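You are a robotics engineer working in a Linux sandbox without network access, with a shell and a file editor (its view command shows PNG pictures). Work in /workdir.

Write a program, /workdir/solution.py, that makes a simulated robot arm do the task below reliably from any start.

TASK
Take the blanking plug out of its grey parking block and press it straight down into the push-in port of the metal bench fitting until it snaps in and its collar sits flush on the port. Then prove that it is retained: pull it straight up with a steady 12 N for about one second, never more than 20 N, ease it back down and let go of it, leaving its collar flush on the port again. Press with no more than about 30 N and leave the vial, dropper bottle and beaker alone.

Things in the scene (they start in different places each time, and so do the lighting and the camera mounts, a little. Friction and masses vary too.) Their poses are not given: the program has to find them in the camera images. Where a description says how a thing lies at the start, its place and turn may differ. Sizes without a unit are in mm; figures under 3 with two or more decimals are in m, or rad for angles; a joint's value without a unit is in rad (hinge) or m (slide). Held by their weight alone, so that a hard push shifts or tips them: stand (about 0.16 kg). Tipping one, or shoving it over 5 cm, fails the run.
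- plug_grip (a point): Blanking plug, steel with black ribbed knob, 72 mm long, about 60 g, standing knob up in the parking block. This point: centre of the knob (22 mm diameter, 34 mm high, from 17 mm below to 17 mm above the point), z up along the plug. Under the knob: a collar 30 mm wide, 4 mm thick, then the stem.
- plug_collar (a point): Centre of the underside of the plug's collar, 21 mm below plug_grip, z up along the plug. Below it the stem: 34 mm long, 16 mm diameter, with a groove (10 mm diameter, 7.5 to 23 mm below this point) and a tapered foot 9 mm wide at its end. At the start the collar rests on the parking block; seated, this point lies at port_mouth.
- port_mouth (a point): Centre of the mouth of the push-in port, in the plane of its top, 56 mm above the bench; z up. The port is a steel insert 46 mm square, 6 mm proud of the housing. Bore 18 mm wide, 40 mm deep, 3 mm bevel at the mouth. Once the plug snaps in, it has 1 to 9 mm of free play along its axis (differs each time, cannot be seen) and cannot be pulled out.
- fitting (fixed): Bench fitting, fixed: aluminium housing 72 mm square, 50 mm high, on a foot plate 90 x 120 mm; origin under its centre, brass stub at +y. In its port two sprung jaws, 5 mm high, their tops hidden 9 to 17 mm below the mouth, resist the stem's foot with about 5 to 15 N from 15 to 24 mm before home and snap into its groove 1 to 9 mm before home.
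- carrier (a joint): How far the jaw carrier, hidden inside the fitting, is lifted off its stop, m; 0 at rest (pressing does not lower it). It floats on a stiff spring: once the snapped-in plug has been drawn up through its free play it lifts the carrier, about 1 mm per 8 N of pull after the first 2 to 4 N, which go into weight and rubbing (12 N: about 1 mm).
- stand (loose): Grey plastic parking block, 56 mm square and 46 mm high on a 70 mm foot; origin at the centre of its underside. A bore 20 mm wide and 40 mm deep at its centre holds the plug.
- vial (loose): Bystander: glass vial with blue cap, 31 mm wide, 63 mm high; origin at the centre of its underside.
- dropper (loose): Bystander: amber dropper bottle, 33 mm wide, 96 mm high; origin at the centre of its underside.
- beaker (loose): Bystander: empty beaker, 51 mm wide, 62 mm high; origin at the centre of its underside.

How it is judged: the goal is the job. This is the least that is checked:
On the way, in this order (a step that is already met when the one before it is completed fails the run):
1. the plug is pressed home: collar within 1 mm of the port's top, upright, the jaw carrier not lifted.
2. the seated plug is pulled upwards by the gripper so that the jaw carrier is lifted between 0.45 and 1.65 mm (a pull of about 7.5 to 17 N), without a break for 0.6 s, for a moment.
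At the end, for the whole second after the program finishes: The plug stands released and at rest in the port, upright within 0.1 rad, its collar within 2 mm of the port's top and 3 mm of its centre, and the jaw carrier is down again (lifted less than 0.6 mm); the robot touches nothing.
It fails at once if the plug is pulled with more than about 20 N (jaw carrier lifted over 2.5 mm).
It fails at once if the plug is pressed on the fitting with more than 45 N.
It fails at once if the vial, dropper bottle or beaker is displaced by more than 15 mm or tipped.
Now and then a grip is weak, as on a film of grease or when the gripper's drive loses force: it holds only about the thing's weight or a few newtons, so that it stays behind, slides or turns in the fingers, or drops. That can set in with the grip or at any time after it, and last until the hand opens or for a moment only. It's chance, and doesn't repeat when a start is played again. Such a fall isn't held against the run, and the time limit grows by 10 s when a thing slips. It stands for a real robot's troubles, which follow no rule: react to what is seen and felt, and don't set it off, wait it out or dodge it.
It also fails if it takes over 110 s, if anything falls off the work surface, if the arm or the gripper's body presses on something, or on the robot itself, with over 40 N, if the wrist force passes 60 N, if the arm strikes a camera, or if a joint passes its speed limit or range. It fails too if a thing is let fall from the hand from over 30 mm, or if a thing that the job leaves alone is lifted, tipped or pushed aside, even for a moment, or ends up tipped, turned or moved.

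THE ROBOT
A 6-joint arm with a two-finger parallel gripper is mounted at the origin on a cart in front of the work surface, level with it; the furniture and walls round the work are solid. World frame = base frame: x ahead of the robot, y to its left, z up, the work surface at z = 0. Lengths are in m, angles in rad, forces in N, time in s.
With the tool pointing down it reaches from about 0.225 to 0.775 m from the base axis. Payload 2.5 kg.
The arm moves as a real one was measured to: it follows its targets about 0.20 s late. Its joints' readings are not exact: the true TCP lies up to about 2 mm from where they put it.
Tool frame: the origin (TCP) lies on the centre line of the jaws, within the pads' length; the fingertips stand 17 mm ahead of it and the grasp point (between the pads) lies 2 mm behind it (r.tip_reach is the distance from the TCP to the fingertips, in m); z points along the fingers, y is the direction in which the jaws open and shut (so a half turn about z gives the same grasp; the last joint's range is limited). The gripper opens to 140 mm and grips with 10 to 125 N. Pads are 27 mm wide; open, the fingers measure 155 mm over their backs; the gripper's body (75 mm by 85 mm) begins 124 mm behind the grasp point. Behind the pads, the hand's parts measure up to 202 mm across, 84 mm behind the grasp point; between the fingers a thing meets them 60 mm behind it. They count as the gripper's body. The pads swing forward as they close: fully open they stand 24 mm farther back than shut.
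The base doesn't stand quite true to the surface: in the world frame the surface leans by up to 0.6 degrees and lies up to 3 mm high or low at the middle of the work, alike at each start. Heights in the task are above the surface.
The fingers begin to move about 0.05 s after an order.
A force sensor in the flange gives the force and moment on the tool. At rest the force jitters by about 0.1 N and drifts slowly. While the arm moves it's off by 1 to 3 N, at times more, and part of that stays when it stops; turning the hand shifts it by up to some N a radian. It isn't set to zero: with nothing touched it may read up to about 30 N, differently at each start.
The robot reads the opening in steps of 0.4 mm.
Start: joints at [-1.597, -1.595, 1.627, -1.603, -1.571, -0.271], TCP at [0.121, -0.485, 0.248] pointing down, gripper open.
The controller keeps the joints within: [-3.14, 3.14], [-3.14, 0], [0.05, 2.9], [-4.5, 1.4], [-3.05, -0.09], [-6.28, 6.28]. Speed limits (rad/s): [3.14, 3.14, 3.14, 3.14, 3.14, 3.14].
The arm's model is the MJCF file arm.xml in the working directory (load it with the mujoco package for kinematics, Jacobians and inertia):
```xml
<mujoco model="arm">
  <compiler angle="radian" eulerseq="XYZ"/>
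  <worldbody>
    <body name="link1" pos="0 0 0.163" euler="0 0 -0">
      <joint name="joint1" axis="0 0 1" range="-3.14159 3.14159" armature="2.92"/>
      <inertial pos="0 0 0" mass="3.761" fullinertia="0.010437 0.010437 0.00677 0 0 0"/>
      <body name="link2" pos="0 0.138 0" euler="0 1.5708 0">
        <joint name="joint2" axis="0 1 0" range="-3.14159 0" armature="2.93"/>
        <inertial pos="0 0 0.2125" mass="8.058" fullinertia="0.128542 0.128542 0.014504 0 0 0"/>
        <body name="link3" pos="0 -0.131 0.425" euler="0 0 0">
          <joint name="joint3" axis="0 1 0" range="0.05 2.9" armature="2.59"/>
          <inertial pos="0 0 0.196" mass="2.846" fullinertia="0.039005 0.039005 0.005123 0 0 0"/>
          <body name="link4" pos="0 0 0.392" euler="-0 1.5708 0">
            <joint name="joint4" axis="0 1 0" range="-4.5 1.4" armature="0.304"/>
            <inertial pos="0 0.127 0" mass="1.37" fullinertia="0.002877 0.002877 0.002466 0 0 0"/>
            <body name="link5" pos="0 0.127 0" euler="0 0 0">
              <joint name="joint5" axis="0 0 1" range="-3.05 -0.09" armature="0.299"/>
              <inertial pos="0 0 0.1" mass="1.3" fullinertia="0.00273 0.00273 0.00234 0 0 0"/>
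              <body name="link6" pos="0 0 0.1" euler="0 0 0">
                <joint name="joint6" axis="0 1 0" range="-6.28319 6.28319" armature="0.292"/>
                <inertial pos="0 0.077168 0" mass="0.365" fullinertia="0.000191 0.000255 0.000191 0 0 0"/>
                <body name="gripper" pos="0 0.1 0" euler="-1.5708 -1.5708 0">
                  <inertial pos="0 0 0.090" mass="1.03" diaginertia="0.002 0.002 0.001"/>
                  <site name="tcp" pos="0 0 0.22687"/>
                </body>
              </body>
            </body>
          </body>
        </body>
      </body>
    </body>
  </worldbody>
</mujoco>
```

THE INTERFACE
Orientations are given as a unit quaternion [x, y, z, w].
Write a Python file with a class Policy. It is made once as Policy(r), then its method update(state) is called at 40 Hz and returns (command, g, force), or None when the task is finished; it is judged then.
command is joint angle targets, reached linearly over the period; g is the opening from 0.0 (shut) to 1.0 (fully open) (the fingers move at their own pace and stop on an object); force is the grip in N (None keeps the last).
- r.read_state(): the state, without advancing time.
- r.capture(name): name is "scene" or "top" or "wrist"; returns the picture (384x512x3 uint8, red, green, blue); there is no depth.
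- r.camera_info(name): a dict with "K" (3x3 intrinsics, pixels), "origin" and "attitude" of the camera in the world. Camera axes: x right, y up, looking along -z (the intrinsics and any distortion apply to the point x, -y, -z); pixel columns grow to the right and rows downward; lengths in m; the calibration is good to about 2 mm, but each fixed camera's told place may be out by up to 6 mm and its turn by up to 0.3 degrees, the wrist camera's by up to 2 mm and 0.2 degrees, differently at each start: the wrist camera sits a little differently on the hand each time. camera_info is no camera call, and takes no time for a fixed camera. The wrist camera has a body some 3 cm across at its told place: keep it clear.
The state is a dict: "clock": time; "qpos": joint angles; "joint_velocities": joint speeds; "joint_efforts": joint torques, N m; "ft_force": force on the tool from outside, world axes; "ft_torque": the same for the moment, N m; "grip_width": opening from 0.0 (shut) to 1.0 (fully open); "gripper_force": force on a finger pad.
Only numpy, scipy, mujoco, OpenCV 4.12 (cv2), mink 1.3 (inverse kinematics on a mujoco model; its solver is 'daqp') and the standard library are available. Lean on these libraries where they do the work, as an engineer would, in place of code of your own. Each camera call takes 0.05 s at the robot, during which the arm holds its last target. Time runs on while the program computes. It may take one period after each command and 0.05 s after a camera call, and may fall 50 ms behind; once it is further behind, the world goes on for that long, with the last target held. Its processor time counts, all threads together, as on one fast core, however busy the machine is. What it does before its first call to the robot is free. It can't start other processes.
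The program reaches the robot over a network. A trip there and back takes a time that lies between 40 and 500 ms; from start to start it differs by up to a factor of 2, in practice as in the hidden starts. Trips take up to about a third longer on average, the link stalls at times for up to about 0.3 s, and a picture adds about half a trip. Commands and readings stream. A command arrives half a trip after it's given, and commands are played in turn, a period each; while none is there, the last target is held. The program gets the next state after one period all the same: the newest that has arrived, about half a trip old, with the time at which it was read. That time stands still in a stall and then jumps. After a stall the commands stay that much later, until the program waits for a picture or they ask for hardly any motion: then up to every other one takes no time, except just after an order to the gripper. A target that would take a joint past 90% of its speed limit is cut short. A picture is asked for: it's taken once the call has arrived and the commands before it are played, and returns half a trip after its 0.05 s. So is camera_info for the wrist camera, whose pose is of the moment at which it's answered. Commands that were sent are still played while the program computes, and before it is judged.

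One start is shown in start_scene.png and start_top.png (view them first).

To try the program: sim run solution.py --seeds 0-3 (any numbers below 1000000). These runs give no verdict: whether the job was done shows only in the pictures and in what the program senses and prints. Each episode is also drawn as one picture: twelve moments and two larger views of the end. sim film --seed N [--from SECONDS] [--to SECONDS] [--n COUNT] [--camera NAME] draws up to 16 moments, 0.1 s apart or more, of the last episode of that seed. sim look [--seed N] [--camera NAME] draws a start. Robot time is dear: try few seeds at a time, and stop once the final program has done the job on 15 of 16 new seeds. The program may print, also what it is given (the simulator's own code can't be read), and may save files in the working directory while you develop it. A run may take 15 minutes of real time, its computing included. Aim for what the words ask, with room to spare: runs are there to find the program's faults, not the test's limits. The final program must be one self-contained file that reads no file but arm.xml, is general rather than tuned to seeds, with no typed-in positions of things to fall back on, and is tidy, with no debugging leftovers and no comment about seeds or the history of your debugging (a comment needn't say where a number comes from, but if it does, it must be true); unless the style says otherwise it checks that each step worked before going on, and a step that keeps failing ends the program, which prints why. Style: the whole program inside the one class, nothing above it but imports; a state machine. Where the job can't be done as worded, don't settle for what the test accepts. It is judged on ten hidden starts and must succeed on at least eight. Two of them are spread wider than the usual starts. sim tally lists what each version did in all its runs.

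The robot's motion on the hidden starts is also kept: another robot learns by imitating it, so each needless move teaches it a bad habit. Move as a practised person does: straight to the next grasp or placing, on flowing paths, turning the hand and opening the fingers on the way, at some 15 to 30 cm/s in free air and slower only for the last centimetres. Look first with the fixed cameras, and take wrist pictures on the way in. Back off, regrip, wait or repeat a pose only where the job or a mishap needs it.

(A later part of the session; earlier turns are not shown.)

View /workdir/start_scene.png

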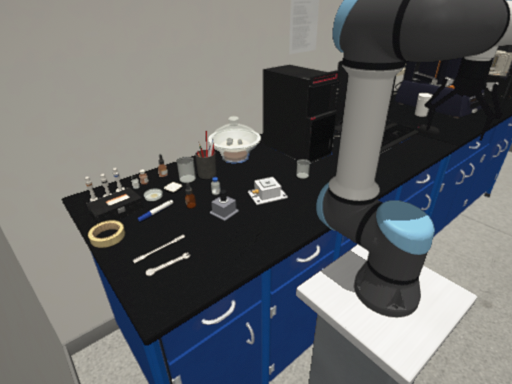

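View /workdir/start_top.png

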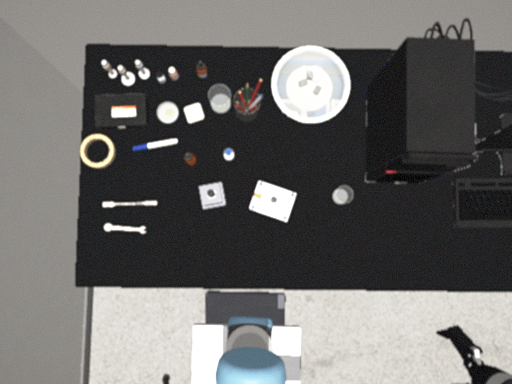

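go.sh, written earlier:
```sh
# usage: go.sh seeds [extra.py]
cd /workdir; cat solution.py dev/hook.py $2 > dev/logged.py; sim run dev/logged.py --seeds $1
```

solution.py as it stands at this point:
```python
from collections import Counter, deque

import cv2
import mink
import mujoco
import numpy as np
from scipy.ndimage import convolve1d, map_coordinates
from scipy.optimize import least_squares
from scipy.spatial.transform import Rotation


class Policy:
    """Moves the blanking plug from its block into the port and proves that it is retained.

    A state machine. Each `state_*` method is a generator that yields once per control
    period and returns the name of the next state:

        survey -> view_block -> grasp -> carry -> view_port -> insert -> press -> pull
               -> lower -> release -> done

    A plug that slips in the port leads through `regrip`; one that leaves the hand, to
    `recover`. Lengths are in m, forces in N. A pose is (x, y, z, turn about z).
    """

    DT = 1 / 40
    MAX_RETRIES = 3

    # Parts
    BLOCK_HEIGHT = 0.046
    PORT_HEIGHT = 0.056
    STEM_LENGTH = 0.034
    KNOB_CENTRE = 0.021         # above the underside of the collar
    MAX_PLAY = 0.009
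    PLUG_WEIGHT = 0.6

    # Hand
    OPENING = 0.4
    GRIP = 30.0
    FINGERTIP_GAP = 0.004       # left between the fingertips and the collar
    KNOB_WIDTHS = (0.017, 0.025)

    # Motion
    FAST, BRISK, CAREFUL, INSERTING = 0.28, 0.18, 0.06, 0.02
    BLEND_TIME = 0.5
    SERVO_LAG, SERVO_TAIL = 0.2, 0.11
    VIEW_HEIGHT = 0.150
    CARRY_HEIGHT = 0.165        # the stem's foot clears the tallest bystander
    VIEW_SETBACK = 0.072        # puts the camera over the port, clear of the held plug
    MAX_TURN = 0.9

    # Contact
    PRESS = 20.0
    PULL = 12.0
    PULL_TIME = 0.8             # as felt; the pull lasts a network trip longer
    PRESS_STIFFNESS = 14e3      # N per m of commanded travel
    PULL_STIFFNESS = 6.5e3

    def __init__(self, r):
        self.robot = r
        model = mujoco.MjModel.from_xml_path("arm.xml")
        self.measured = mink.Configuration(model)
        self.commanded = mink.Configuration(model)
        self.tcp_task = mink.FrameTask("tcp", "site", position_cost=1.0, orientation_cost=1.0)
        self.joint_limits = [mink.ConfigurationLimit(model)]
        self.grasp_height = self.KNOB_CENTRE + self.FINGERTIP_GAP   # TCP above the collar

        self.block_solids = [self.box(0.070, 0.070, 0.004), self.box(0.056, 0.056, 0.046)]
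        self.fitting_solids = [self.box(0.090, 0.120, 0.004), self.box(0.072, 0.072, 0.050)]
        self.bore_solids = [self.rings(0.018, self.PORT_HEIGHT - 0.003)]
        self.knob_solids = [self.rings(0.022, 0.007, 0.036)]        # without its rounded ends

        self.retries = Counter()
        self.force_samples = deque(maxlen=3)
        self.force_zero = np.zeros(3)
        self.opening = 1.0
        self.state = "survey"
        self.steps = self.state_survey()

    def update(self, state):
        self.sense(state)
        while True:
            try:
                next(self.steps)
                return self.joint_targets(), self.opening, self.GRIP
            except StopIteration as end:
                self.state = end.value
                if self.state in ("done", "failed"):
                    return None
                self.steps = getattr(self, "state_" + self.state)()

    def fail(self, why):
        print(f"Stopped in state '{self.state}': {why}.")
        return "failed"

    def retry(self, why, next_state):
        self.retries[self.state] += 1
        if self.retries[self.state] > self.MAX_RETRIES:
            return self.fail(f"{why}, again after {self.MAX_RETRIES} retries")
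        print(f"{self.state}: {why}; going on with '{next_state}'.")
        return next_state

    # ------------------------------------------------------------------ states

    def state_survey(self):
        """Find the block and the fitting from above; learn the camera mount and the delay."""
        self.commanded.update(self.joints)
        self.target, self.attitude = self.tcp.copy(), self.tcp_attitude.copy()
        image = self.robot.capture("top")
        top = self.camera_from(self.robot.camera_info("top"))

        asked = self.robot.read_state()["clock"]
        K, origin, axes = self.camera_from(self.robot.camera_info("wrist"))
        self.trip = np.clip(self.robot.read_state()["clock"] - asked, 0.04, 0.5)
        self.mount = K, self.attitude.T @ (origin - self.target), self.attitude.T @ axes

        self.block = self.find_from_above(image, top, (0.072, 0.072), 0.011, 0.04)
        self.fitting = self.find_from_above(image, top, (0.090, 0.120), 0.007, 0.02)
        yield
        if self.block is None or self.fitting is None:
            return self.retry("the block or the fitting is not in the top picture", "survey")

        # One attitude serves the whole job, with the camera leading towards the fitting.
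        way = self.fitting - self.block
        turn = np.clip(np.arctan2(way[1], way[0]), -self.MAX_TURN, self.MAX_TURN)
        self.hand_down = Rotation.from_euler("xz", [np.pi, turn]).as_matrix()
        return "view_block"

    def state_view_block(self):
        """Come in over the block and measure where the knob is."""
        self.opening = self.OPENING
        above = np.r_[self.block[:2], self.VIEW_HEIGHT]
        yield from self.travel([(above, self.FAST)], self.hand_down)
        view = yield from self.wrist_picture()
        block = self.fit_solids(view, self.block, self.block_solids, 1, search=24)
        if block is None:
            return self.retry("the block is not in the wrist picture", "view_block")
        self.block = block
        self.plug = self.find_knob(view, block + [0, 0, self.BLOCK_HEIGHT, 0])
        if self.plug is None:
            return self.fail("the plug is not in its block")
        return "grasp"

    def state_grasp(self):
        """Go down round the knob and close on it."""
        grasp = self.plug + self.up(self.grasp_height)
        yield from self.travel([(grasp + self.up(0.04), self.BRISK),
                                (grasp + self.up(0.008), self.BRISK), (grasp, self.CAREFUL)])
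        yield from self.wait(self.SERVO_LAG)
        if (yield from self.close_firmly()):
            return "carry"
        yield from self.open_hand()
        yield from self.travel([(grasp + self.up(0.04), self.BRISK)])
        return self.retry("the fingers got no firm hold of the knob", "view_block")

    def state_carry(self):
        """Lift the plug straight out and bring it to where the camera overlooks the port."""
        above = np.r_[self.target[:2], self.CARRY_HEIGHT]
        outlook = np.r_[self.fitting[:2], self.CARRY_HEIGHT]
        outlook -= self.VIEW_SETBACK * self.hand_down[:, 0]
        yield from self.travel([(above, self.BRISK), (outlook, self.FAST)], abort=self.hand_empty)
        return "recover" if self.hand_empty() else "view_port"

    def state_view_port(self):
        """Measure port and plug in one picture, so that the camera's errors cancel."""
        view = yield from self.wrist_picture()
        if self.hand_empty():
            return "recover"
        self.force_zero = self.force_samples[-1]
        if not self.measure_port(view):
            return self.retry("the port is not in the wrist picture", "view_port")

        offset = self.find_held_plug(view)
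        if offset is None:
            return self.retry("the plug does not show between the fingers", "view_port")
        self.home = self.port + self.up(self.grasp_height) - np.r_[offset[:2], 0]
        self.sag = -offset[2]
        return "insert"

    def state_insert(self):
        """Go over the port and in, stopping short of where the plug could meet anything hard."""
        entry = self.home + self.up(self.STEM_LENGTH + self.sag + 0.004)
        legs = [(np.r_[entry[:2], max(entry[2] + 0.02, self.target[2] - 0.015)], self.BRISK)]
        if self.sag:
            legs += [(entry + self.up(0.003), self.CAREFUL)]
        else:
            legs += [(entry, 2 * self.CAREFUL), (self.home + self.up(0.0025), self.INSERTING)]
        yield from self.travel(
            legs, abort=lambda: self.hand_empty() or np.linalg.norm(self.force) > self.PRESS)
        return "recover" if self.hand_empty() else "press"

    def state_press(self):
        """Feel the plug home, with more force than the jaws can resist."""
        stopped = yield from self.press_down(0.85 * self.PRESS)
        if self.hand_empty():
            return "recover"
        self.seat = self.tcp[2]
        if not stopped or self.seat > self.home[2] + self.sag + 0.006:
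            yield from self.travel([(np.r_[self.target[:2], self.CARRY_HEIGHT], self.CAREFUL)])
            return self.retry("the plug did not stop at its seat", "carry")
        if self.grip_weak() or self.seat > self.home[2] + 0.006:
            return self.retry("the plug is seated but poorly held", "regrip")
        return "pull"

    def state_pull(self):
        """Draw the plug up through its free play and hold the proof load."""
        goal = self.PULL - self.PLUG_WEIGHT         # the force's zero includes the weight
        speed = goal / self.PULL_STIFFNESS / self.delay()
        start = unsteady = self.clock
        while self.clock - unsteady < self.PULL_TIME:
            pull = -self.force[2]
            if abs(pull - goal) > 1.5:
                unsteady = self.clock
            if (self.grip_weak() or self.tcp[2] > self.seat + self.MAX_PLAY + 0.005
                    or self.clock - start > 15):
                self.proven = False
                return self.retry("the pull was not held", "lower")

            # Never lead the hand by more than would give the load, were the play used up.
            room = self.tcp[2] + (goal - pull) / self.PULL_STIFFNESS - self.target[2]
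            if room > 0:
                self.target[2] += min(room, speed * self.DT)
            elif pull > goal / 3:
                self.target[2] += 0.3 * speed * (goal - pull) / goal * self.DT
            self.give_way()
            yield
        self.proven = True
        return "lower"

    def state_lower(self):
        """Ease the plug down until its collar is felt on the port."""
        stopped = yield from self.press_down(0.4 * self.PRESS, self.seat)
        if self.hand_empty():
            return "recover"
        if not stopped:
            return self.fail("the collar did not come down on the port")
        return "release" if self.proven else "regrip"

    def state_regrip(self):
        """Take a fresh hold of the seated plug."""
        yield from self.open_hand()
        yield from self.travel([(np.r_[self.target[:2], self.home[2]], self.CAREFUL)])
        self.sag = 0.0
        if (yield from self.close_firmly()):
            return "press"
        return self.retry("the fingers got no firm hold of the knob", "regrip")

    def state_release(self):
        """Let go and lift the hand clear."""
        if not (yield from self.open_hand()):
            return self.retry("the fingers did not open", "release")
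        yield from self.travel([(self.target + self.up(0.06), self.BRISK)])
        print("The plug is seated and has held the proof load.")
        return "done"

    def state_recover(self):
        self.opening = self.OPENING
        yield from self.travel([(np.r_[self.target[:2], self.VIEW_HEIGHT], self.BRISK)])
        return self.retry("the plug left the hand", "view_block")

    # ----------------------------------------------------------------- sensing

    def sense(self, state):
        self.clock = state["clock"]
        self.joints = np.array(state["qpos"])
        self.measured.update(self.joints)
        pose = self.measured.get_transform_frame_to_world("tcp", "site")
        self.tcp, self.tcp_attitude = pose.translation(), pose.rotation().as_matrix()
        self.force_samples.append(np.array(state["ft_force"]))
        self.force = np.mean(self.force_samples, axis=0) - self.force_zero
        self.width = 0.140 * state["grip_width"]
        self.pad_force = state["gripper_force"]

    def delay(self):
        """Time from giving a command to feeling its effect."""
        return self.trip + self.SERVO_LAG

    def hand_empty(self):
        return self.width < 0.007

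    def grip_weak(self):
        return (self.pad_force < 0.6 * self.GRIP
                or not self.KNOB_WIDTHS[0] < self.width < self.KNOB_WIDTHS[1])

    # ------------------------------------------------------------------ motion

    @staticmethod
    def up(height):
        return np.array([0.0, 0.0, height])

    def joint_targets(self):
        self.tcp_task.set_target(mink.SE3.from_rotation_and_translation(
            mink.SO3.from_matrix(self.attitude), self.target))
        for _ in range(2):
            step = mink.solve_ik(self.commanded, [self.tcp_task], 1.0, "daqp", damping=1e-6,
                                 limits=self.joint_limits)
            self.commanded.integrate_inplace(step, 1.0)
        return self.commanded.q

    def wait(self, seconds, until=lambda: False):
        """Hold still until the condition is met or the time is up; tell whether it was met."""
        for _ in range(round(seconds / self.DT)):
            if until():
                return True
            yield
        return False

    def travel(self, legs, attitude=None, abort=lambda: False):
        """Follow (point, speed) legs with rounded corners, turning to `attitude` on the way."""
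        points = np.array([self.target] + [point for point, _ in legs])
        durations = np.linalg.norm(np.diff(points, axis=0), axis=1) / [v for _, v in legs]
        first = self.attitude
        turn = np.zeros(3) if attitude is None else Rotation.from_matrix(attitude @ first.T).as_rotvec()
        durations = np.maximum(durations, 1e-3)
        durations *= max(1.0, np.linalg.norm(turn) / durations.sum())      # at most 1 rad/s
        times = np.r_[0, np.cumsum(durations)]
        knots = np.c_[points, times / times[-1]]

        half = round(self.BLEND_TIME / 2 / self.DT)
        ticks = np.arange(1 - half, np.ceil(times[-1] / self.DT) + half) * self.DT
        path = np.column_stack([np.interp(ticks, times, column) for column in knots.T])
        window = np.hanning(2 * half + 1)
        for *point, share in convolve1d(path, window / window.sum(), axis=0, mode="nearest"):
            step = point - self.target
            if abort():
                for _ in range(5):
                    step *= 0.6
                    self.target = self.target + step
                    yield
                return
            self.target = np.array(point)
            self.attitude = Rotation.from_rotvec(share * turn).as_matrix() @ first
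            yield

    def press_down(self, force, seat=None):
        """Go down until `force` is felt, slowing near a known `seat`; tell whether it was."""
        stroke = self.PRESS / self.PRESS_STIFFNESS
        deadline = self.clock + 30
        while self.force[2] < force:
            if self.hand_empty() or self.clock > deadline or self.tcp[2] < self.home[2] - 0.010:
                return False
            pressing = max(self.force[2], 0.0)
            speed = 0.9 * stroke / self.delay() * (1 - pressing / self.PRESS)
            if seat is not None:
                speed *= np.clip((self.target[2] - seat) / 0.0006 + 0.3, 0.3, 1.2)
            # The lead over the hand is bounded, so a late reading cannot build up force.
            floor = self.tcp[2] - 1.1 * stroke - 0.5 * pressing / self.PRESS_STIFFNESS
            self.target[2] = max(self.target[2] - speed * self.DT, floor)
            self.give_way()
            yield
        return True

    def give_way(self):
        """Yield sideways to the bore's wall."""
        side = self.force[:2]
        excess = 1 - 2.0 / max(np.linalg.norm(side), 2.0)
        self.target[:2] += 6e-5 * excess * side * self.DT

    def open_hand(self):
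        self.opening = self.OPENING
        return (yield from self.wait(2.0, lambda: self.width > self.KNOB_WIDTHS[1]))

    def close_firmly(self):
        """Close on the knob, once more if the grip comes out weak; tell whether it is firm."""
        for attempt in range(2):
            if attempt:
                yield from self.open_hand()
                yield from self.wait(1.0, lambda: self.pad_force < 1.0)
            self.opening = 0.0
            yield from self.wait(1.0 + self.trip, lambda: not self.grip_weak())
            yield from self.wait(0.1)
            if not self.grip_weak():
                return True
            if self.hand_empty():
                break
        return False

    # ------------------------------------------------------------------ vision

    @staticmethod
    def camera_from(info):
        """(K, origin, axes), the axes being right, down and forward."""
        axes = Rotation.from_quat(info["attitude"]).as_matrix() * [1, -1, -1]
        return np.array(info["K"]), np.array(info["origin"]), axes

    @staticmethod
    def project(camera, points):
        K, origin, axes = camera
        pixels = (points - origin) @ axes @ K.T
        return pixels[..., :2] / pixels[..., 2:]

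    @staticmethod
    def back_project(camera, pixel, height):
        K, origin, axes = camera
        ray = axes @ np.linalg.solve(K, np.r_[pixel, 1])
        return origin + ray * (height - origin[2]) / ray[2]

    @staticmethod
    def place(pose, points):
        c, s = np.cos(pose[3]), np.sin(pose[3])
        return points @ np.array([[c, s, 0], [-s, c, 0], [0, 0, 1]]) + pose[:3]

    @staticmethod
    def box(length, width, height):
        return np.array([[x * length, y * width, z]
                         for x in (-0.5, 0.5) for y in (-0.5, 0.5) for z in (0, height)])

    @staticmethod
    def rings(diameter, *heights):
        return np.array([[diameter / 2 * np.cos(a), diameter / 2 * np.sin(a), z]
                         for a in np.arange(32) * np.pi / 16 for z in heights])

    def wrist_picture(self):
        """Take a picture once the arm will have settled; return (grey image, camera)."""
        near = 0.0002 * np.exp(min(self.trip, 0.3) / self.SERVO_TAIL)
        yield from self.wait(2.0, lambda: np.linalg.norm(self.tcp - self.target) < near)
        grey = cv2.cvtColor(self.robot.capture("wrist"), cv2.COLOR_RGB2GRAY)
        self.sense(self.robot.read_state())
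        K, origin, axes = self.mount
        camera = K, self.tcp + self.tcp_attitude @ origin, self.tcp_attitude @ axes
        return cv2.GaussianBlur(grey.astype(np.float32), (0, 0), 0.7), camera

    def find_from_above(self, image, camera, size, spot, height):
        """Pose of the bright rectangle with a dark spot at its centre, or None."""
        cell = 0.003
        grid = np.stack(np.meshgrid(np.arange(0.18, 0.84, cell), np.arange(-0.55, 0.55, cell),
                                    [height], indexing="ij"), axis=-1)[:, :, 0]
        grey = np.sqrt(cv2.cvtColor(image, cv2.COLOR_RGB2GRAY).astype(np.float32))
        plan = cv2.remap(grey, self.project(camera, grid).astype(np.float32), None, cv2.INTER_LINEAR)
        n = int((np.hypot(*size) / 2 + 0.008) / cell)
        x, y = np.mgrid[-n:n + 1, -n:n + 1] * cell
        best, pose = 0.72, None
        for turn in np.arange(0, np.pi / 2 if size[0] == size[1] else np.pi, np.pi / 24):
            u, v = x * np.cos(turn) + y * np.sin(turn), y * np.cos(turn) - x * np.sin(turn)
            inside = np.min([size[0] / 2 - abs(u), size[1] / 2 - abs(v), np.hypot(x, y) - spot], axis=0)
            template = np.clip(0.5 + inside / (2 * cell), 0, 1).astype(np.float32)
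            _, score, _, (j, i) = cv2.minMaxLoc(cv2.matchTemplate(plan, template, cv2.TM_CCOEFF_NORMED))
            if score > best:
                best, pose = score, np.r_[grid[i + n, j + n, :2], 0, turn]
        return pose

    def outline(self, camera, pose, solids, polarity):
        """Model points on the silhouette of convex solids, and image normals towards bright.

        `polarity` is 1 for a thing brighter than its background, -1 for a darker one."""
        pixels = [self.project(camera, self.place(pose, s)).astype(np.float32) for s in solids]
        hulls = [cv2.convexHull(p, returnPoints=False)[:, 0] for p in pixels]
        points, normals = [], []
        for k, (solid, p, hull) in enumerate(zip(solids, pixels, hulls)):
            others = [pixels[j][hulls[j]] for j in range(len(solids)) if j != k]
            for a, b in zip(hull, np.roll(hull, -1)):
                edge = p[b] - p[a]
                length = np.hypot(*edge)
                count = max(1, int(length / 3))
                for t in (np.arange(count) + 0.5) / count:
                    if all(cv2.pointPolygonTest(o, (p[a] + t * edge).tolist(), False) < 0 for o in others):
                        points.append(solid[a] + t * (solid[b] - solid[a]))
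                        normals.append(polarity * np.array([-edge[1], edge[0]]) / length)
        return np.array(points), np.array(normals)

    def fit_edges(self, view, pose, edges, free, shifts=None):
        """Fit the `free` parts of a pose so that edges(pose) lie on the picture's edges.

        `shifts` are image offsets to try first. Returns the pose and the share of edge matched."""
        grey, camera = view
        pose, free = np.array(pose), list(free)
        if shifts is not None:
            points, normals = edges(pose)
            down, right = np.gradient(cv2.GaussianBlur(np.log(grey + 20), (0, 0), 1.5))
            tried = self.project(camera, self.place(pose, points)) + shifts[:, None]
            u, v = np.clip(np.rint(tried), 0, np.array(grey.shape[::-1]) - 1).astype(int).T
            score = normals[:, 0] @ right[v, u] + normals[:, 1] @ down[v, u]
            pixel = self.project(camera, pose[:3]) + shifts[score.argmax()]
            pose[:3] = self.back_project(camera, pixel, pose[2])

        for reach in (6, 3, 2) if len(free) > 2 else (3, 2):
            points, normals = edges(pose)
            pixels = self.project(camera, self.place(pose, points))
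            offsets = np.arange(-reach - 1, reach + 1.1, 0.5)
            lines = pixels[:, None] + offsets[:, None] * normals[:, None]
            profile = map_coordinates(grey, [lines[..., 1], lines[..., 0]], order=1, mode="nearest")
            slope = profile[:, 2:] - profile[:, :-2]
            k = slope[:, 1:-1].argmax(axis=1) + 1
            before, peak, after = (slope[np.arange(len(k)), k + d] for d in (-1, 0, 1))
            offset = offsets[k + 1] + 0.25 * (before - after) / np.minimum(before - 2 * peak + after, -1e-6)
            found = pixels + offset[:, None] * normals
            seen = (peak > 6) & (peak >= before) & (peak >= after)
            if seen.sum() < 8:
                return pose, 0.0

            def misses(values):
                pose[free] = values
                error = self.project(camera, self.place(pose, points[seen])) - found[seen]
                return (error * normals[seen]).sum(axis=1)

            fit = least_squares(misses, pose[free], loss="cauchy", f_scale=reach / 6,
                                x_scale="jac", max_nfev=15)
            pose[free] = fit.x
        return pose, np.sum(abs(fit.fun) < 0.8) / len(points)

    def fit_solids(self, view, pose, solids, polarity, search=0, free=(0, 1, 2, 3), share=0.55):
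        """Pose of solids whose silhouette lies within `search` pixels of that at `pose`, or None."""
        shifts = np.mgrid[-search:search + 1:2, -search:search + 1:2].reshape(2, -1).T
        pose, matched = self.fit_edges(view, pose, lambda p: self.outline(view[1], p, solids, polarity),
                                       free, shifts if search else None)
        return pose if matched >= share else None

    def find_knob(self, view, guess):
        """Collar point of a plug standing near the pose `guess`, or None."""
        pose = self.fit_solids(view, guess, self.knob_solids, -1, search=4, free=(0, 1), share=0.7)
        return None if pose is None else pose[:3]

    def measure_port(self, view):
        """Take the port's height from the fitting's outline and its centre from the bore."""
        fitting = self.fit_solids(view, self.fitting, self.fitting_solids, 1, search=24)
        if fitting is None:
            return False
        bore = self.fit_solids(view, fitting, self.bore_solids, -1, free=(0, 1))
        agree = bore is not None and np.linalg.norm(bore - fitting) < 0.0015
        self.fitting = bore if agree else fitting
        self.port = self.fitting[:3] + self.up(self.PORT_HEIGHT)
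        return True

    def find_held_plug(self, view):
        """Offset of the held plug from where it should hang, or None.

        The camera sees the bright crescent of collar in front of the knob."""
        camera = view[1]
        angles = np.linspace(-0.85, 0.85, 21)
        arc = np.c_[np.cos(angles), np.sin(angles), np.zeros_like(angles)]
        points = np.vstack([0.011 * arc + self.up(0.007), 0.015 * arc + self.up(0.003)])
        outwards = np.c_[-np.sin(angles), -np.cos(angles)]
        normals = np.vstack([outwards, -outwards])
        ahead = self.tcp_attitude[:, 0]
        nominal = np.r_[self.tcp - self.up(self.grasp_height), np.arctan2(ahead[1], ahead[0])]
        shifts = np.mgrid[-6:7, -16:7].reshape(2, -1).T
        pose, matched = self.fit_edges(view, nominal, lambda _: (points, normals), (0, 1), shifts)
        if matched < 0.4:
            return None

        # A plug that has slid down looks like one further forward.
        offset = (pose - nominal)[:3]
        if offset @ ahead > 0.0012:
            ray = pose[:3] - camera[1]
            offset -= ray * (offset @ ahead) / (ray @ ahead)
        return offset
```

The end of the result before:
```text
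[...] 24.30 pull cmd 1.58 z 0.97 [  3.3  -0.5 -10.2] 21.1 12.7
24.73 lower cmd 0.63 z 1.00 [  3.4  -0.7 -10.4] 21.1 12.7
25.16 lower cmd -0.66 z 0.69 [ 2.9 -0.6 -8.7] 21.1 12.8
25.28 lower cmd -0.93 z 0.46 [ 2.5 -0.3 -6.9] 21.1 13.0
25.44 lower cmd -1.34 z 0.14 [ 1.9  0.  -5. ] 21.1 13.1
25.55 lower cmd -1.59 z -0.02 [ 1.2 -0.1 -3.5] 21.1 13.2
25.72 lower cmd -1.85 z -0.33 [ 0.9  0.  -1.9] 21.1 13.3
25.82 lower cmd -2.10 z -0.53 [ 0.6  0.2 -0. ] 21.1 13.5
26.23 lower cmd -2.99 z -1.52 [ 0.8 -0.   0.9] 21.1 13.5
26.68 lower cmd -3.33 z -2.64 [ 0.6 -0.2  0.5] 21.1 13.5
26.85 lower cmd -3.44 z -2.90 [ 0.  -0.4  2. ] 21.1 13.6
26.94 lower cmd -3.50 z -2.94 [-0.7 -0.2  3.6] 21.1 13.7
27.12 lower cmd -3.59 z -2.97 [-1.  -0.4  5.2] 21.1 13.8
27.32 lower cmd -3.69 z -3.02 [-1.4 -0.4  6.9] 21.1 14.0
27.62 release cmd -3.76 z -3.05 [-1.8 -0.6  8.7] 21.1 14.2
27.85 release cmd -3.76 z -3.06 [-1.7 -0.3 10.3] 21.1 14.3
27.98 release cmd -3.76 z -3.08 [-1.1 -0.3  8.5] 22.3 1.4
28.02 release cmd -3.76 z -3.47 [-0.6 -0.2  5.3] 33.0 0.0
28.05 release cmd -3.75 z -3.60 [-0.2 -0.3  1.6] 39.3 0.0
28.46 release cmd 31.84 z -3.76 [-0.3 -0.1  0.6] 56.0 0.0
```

```bash
cd /workdir; cat > dev/v6.py <<'E'
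import sys; sys.path[:0]=['.','dev']
import pickle,glob,cv2,numpy as np
from solution import Policy
np.set_printoptions(precision=2,suppress=True,linewidth=170)
P=Policy(None)
def run(im,cam,pose,n):
    out=[]
    for gam in (1,2.2):
        g=cv2.cvtColor(im,cv2.COLOR_RGB2GRAY).astype('f4'); g=cv2.GaussianBlur(255*(g/255)**gam,(0,0),.7)
        p=P.fit_solids((g,cam),pose,P.block_solids if n[0] in 'sg' else P.fitting_solids,1,24); out.append(np.nan if p is None else p[2]*1e3)
    return np.array(out)
for f in sorted(glob.glob('data/[ab]_*')):
    sh,log=pickle.load(open(f,'rb')); a,b=sh[0][4:6]
    print(f[5:],a[0][:2],b[0][:2],*[(n+' '+str(run(im,P.camera_from(ci),np.r_[(a if n[0] in 'sg' else b)[0][:2],0,(a if n[0] in 'sg' else b)[1]],n))) for n,im,st,ci,p,R in sh[2:]])
for f in sorted(glob.glob('data/r_*')):
    sh,log,v=pickle.load(open(f,'rb')); o=[]
    for n,im,st,state in sh[1:]:
        P.sense(st); K,org,ax=v['mount']; cam=(K,P.tcp+P.tcp_attitude@org,P.tcp_attitude@ax)
        o.append(state+str(run(im,cam,v['block'] if state=='view_block' else v['fitting'],'s' if state=='view_block' else 'f')))
    print(f,v['block']*1e3,v['fitting']*1e3,v['home']*1e3,*o, min(l[3][2] for l in log if l[0] in('grasp','carry')), [(round(l[1]['clock'],2),round(l[3][2]*1e3,1),round(l[1]['grip_width']*140),round(l[1]['ft_force'][2],1)) for l in log if l[0]=='grasp'][-16:])
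E
python dev/v6.py
```

```text
a_1799216581.pkl [0.59 0.12] [ 0.42 -0.06] s1 [-1.34 -2.7 ] s2 [-1.59 -2.67] f1 [-1.76 -3.35] f2 [-2.56 -3.73]
a_1799216587.pkl [0.61 0.24] [ 0.56 -0.1 ] s1 [-0.39 -2.05] s2 [ 0.06 -1.09] f1 [-1.57 -2.55] f2 [-2.   -2.83]
a_1799216588.pkl [0.57 0.2 ] [ 0.53 -0.05] s1 [-2.59 -4.38] s2 [-2.62 -4.17] f1 [-2.3  -3.56] f2 [-3.1  -4.33]
b_1799216989.pkl [0.63 0.1 ] [ 0.42 -0.04] s1 [-0.64 -2.1 ] g [-0.93 -1.88] f1 [-2.98 -5.37] f2 [-0.56 -1.21] e [-0.05 -1.07]
b_1799217060.pkl [0.56 0.23] [ 0.45 -0.08] s1 [-3.84 -6.21] g [-1.49 -1.98] f1 [-3.65 -5.25] f2 [-3.41 -4.28] e [-2.86 -4.09]
data/r_217673167.pkl [ 556.73  231.68   -4.05 1305.07] [ 445.37  -81.47   -3.52 2717.71] [445.42 -80.91  77.48] view_block[-4.05 -6.47] view_port[-3.52 -5.15] 0.06702986820012743 [(6.99, np.float64(69.2), 56, np.float64(-8.3)), (7.02, np.float64(68.7), 56, np.float64(-8.2)), (7.04, np.float64(68.3), 56, np.float64(-8.7)), (7.09, np.float64(67.8), 56, np.float64(-8.8)), (7.12, np.float64(67.6), 56, np.float64(-8.5)), (7.14, np.float64(67.5), 56, np.float64(-8.3)), (7.17, np.float64(67.4), 55, np.float64(-8.6)), (7.19, np.float64(67.3), 50, np.float64(-8.3)), (7.22, np.float64(67.2), 44, np.float64(-8.5)), (7.23, np.float64(67.2), 40, np.float64(-8.3)), (7.26, np.float64(67.1), 34, np.float64(-8.5)), (7.28, np.float64(67.1), 27, np.float64(-8.5)), (7.31, np.float64(67.0), 21, np.float64(0.5)), (7.35, np.float64(67.2), 21, np.float64(-6.7)), (7.38, np.float64(67.1), 21, np.float64(-6.7)), (7.39, np.float64(67.2), 21, np.float64(-6.3))]
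```

```bash
cd /workdir; python -c "
import pickle,glob,cv2,numpy as np
b=[pickle.load(open(f,'rb'))[0] for f in sorted(glob.glob('data/b_*'))]
z=lambda im,r,c,n,k: cv2.resize((255*(im[r:r+n,c:c+n]/255.)**.7).astype('u1'),(840,840),interpolation=cv2.INTER_NEAREST)
cv2.imwrite('z.png',np.vstack([np.hstack([z(x[2][1],125,200,140,6),z(x[4][1],0,170,210,4)]) for x in b])[...,::-1])"
```

View /workdir/z.png

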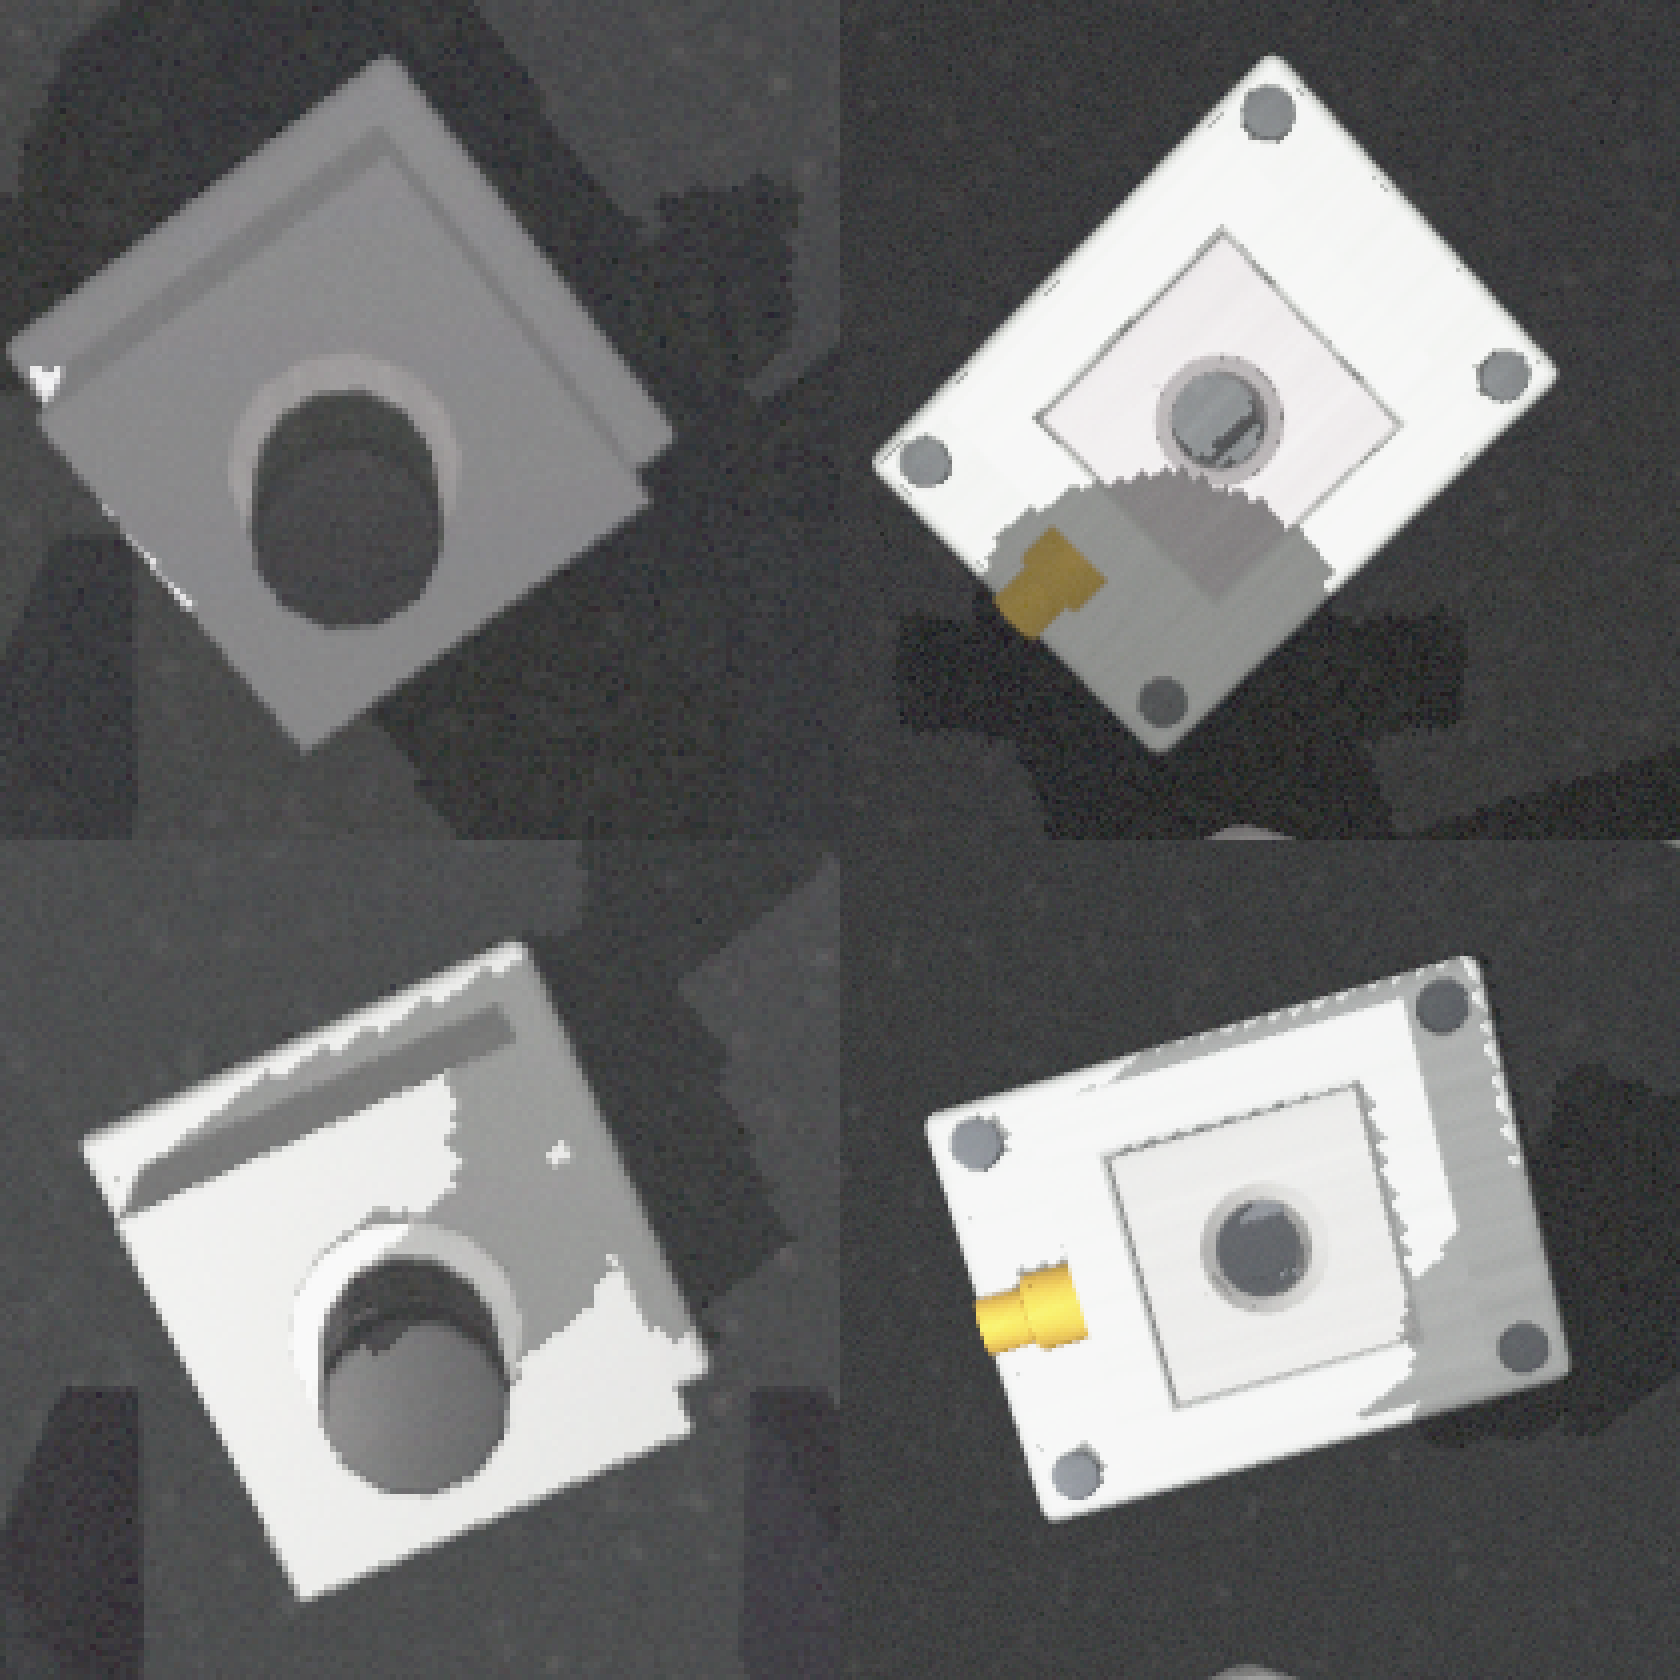

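```bash
cd /workdir; sed -i 's/for gam in (1,2.2)/for gam in (1,0.3,-.01,-1)/; s/g=cv2.GaussianBlur(255\*(g\/255)\*\*gam,(0,0),.7)/g=cv2.GaussianBlur(g if gam==1 else abs(255*((g+10)**gam-10.**gam)\/(265.**gam-10.**gam))*(1 if gam>-1 else 2),(0,0),.7)/' dev/v6.py; sed -i 's/, min(l\[3\].*$/)/' dev/v6.py; python dev/v6.py
```

```text
a_1799216581.pkl [0.59 0.12] [ 0.42 -0.06] s1 [-1.34 -0.45 -0.08  1.27] s2 [-1.59 -0.89 -0.58  0.4 ] f1 [-1.76 -0.96 -0.61  0.5 ] f2 [-2.56 -1.84 -1.51 -0.8 ]
a_1799216587.pkl [0.61 0.24] [ 0.56 -0.1 ] s1 [-0.39  0.51  0.88  2.21] s2 [0.06 0.81 1.24 2.24] f1 [-1.57 -0.99 -0.73  0.1 ] f2 [-2.   -1.57 -1.39 -0.87]
a_1799216588.pkl [0.57 0.2 ] [ 0.53 -0.05] s1 [-2.59 -1.69 -1.17  0.25] s2 [-2.62 -1.82 -1.48 -0.49] f1 [-2.3  -1.64 -1.33 -0.42] f2 [-3.1  -2.41 -2.13 -1.33]
b_1799216989.pkl [0.63 0.1 ] [ 0.42 -0.04] s1 [-0.64  0.24  0.64  1.77] g [-0.93 -0.39 -0.18  0.58] f1 [-2.98 -1.73 -1.2   0.29] f2 [-0.56 -0.14  0.06  0.62] e [-0.05  0.57  0.83  1.61]
b_1799217060.pkl [0.56 0.23] [ 0.45 -0.08] s1 [-3.84 -2.48 -1.89 -0.25] g [-1.49 -1.15 -0.99 -0.49] f1 [-3.65 -2.53 -2.04 -0.68] f2 [-3.41 -2.7  -2.38 -1.4 ] e [-2.86 -2.09 -1.74 -0.83]
data/r_217673167.pkl [ 556.73  231.68   -4.05 1305.07] [ 445.37  -81.47   -3.52 2717.71] [445.42 -80.91  77.48] view_block[-4.05 -2.48 -1.84 -0.06] view_port[-3.52 -2.42 -1.92 -0.59]
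```

```bash
cd /workdir; python - <<'E'
s=open('solution.py').read()
def rep(a,b):
    global s
    assert s.count(a)==1,a
    s=s.replace(a,b)
rep("GRIP = 30.0","GRIP = 18.0")
rep("FINGERTIP_GAP = 0.004","FINGERTIP_GAP = 0.006")
rep("PULL_STIFFNESS = 6.5e3","PULL_STIFFNESS = 5.8e3")
rep("PRESS_STIFFNESS = 14e3 ","PRESS_STIFFNESS = 15e3 ")
rep("0.6 * self.GRIP","0.7 * self.GRIP")
rep("0.3 * speed * (goal","0.4 * speed * (goal")
rep("goal) > 1.5","goal) > 1.2")
rep("self.up(0.0025)","self.up(0.003)")
rep("np.linalg.norm(self.force) > self.PRESS)","np.linalg.norm(self.force) > 1.3 * self.PRESS)")
rep("return cv2.GaussianBlur(grey.astype(np.float32), (0, 0), 0.7), camera","return cv2.GaussianBlur(np.log(grey.astype(np.float32) + 10), (0, 0), 0.7), camera")
rep("return (grey image, camera)","return (log brightness, camera)")
rep("np.log(grey + 20)","grey")
rep("peak > 6","peak > 0.06")
a=s.index("        stroke = self.PRESS /"); b=s.index("    def give_way")
s=s[:a]+'''        # The target leads the hand by a bounded stroke, so late readings cannot build up force.
        stroke = self.PRESS / self.PRESS_STIFFNESS
        extra = 0.0
        deadline = self.clock + 40
        while self.force[2] < force or self.tcp[2] - self.target[2] > 3 * stroke:
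            if self.hand_empty() or self.clock > deadline or self.tcp[2] < self.home[2] - 0.012:
                return False
            step = stroke / self.delay() * self.DT
            load = self.force[2] / self.PRESS
            extra = min(extra + 0.4 * step * (1 - load), 1.5 * stroke) if load > 0.25 else 0.0
            if seat is not None:
                step *= np.clip((self.target[2] - seat) / 0.0006 + 0.3, 0.3, 1.0)
            room = self.target[2] - (self.tcp[2] - stroke - extra)
            self.target[2] -= np.clip(room, -np.inf if load > 1.3 else 0.0, step)
            self.give_way()
            yield
        return True

'''+s[b:]
open('solution.py','w').write(s)
E
bash dev/go.sh 4-7
```

```text
seed 4: ran (29.7 s)
  peaks (forces smoothed over 0.04 s; joint_speed as a share of its limit): {'wrist_N': 19.73, 'joint_speed': 0.24}
  printed:
    0.0 None>survey w139.9 p0 
    0.8 survey>view_block w139.9 p0 
    4.7 view_block>grasp w56.0 p0  0.95 1.00
    7.1 grasp>carry w20.8 p19 
    8.6 carry>view_port w20.8 p19 
    9.1 view_port>insert w20.8 p19  0.96 1.00 0.88 held [ 0.34 -0.15 -0.  ]
    12.7 insert>press w20.8 p19 Fz -2.1..8.3 side 6.0 dz 9.94 Fnow [ 0.4 -0.3  1.1]
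    16.0 press>pull w20.8 p20 Fz -0.4..16.9 side 2.6 dz -0.77 Fnow [-2.6 -0.3 17.1]
    21.2 pull>lower w20.8 p18 Fz -11.3..20.0 side 3.7 dz 8.38 Fnow [  3.1  -0.6 -10.9]
    26.7 lower>release w20.8 p20 Fz -11.2..7.9 side 3.2 dz -0.58 Fnow [-1.2  0.   8.1]
    The plug is seated and has held the proof load.
    28.1 release>done w56.0 p0 Fz -1.0..11.7 side 2.1 dz 9.11 Fnow [-0.5 -0.3 -1.4]
    data/r_217915961.pkl trip 0.32
seed 5: ran (31.19 s)
  peaks (forces smoothed over 0.04 s; joint_speed as a share of its limit): {'wrist_N': 21.19, 'joint_speed': 0.29}
  printed:
    0.0 None>survey w139.9 p0 
    1.1 survey>view_block w139.9 p0 
    5.1 view_block>grasp w56.0 p0  0.98 1.00
    7.8 grasp>carry w20.8 p19 
    9.3 carry>view_port w20.8 p19 
    10.0 view_port>insert w20.8 p19  0.95 1.00 0.98 held [0.18 0.45 0.  ]
    13.8 insert>press w20.8 p19 Fz -2.2..4.1 side 8.1 dz 12.29 Fnow [ 0.3 -0.3  5. ]
    18.6 press>pull w20.8 p20 Fz -2.6..17.0 side 2.8 dz -1.99 Fnow [-2.7 -0.2 17.2]
    23.0 pull>lower w20.8 p18 Fz -11.5..21.8 side 4.7 dz 4.03 Fnow [  4.3   0.1 -11.3]
    28.0 lower>release w20.8 p20 Fz -11.5..7.9 side 4.3 dz -1.82 Fnow [-1.2 -0.2  8.1]
    The plug is seated and has held the proof load.
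    29.4 release>done w56.0 p0 Fz 0.9..11.6 side 1.8 dz -0.16 Fnow [-0.3  0.   0.5]
    data/r_217916879.pkl trip 0.48
seed 6: ran (27.98 s)
  peaks (forces smoothed over 0.04 s; joint_speed as a share of its limit): {'wrist_N': 23.03, 'joint_speed': 0.26}
  printed:
    0.0 None>survey w139.9 p0 
    0.7 survey>view_block w139.9 p0 
    4.6 view_block>grasp w56.0 p0  0.97 0.95
    7.0 grasp>carry w20.8 p19 
    8.5 carry>view_port w20.8 p19 
    9.0 view_port>insert w20.8 p19  0.93 1.00 0.93 held [0.32 0.35 0.  ]
    12.4 insert>press w20.8 p19 Fz -0.7..9.3 side 9.8 dz 10.12 Fnow [-0.3  0.4  4.6]
    16.2 press>pull w20.8 p21 Fz -0.3..17.0 side 3.3 dz -2.35 Fnow [-3.2  1.4 17.5]
    20.6 pull>lower w20.8 p18 Fz -11.0..23.9 side 4.6 dz 5.85 Fnow [  3.4   0.5 -11. ]
    25.1 lower>release w20.8 p20 Fz -11.4..8.0 side 3.8 dz -2.19 Fnow [-1.5  0.4  8.4]
    The plug is seated and has held the proof load.
    26.3 release>done w56.0 p0 Fz -0.3..12.0 side 2.2 dz 11.12 Fnow [-0.5  0.7  0.3]
    data/r_217911557.pkl trip 0.28
seed 7: ran (27.66 s)
  peaks (forces smoothed over 0.04 s; joint_speed as a share of its limit): {'wrist_N': 22.77, 'joint_speed': 0.23}
  printed:
    0.0 None>survey w139.9 p0 
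    0.9 survey>view_block w139.9 p0 
    4.9 view_block>grasp w56.0 p0  0.98 1.00
    7.6 grasp>carry w20.8 p20 
    9.4 carry>view_port w20.8 p19 
    10.0 view_port>insert w20.8 p19  0.94 1.00 0.86 held [ 0.42 -0.55 -0.  ]
    13.6 insert>press w20.8 p19 Fz -0.2..1.3 side 4.7 dz 16.39 Fnow [ 0.4 -0.4  0.8]
    18.4 press>pull w20.8 p21 Fz -2.8..16.8 side 3.5 dz -2.39 Fnow [-3.6 -0.3 17.4]
    21.6 pull>lower w20.8 p19 Fz -11.7..23.8 side 4.7 dz 0.45 Fnow [  4.5  -1.  -11.8]
    24.5 lower>release w20.8 p20 Fz -11.9..7.7 side 4.6 dz -2.22 Fnow [-1.9 -0.4  8.1]
    The plug is seated and has held the proof load.
    25.9 release>done w56.0 p0 Fz 0.4..12.2 side 2.5 dz 1.14 Fnow [-0.5  0.1 -0. ]
    data/r_217910649.pkl trip 0.46
seed 4 drawn, picture: /workdir/pics/film_11_4.png
seed 5 drawn, picture: /workdir/pics/film_11_5.png
seed 6 drawn, picture: /workdir/pics/film_11_6.png
seed 7 drawn, picture: /workdir/pics/film_11_7.png
4 run
```

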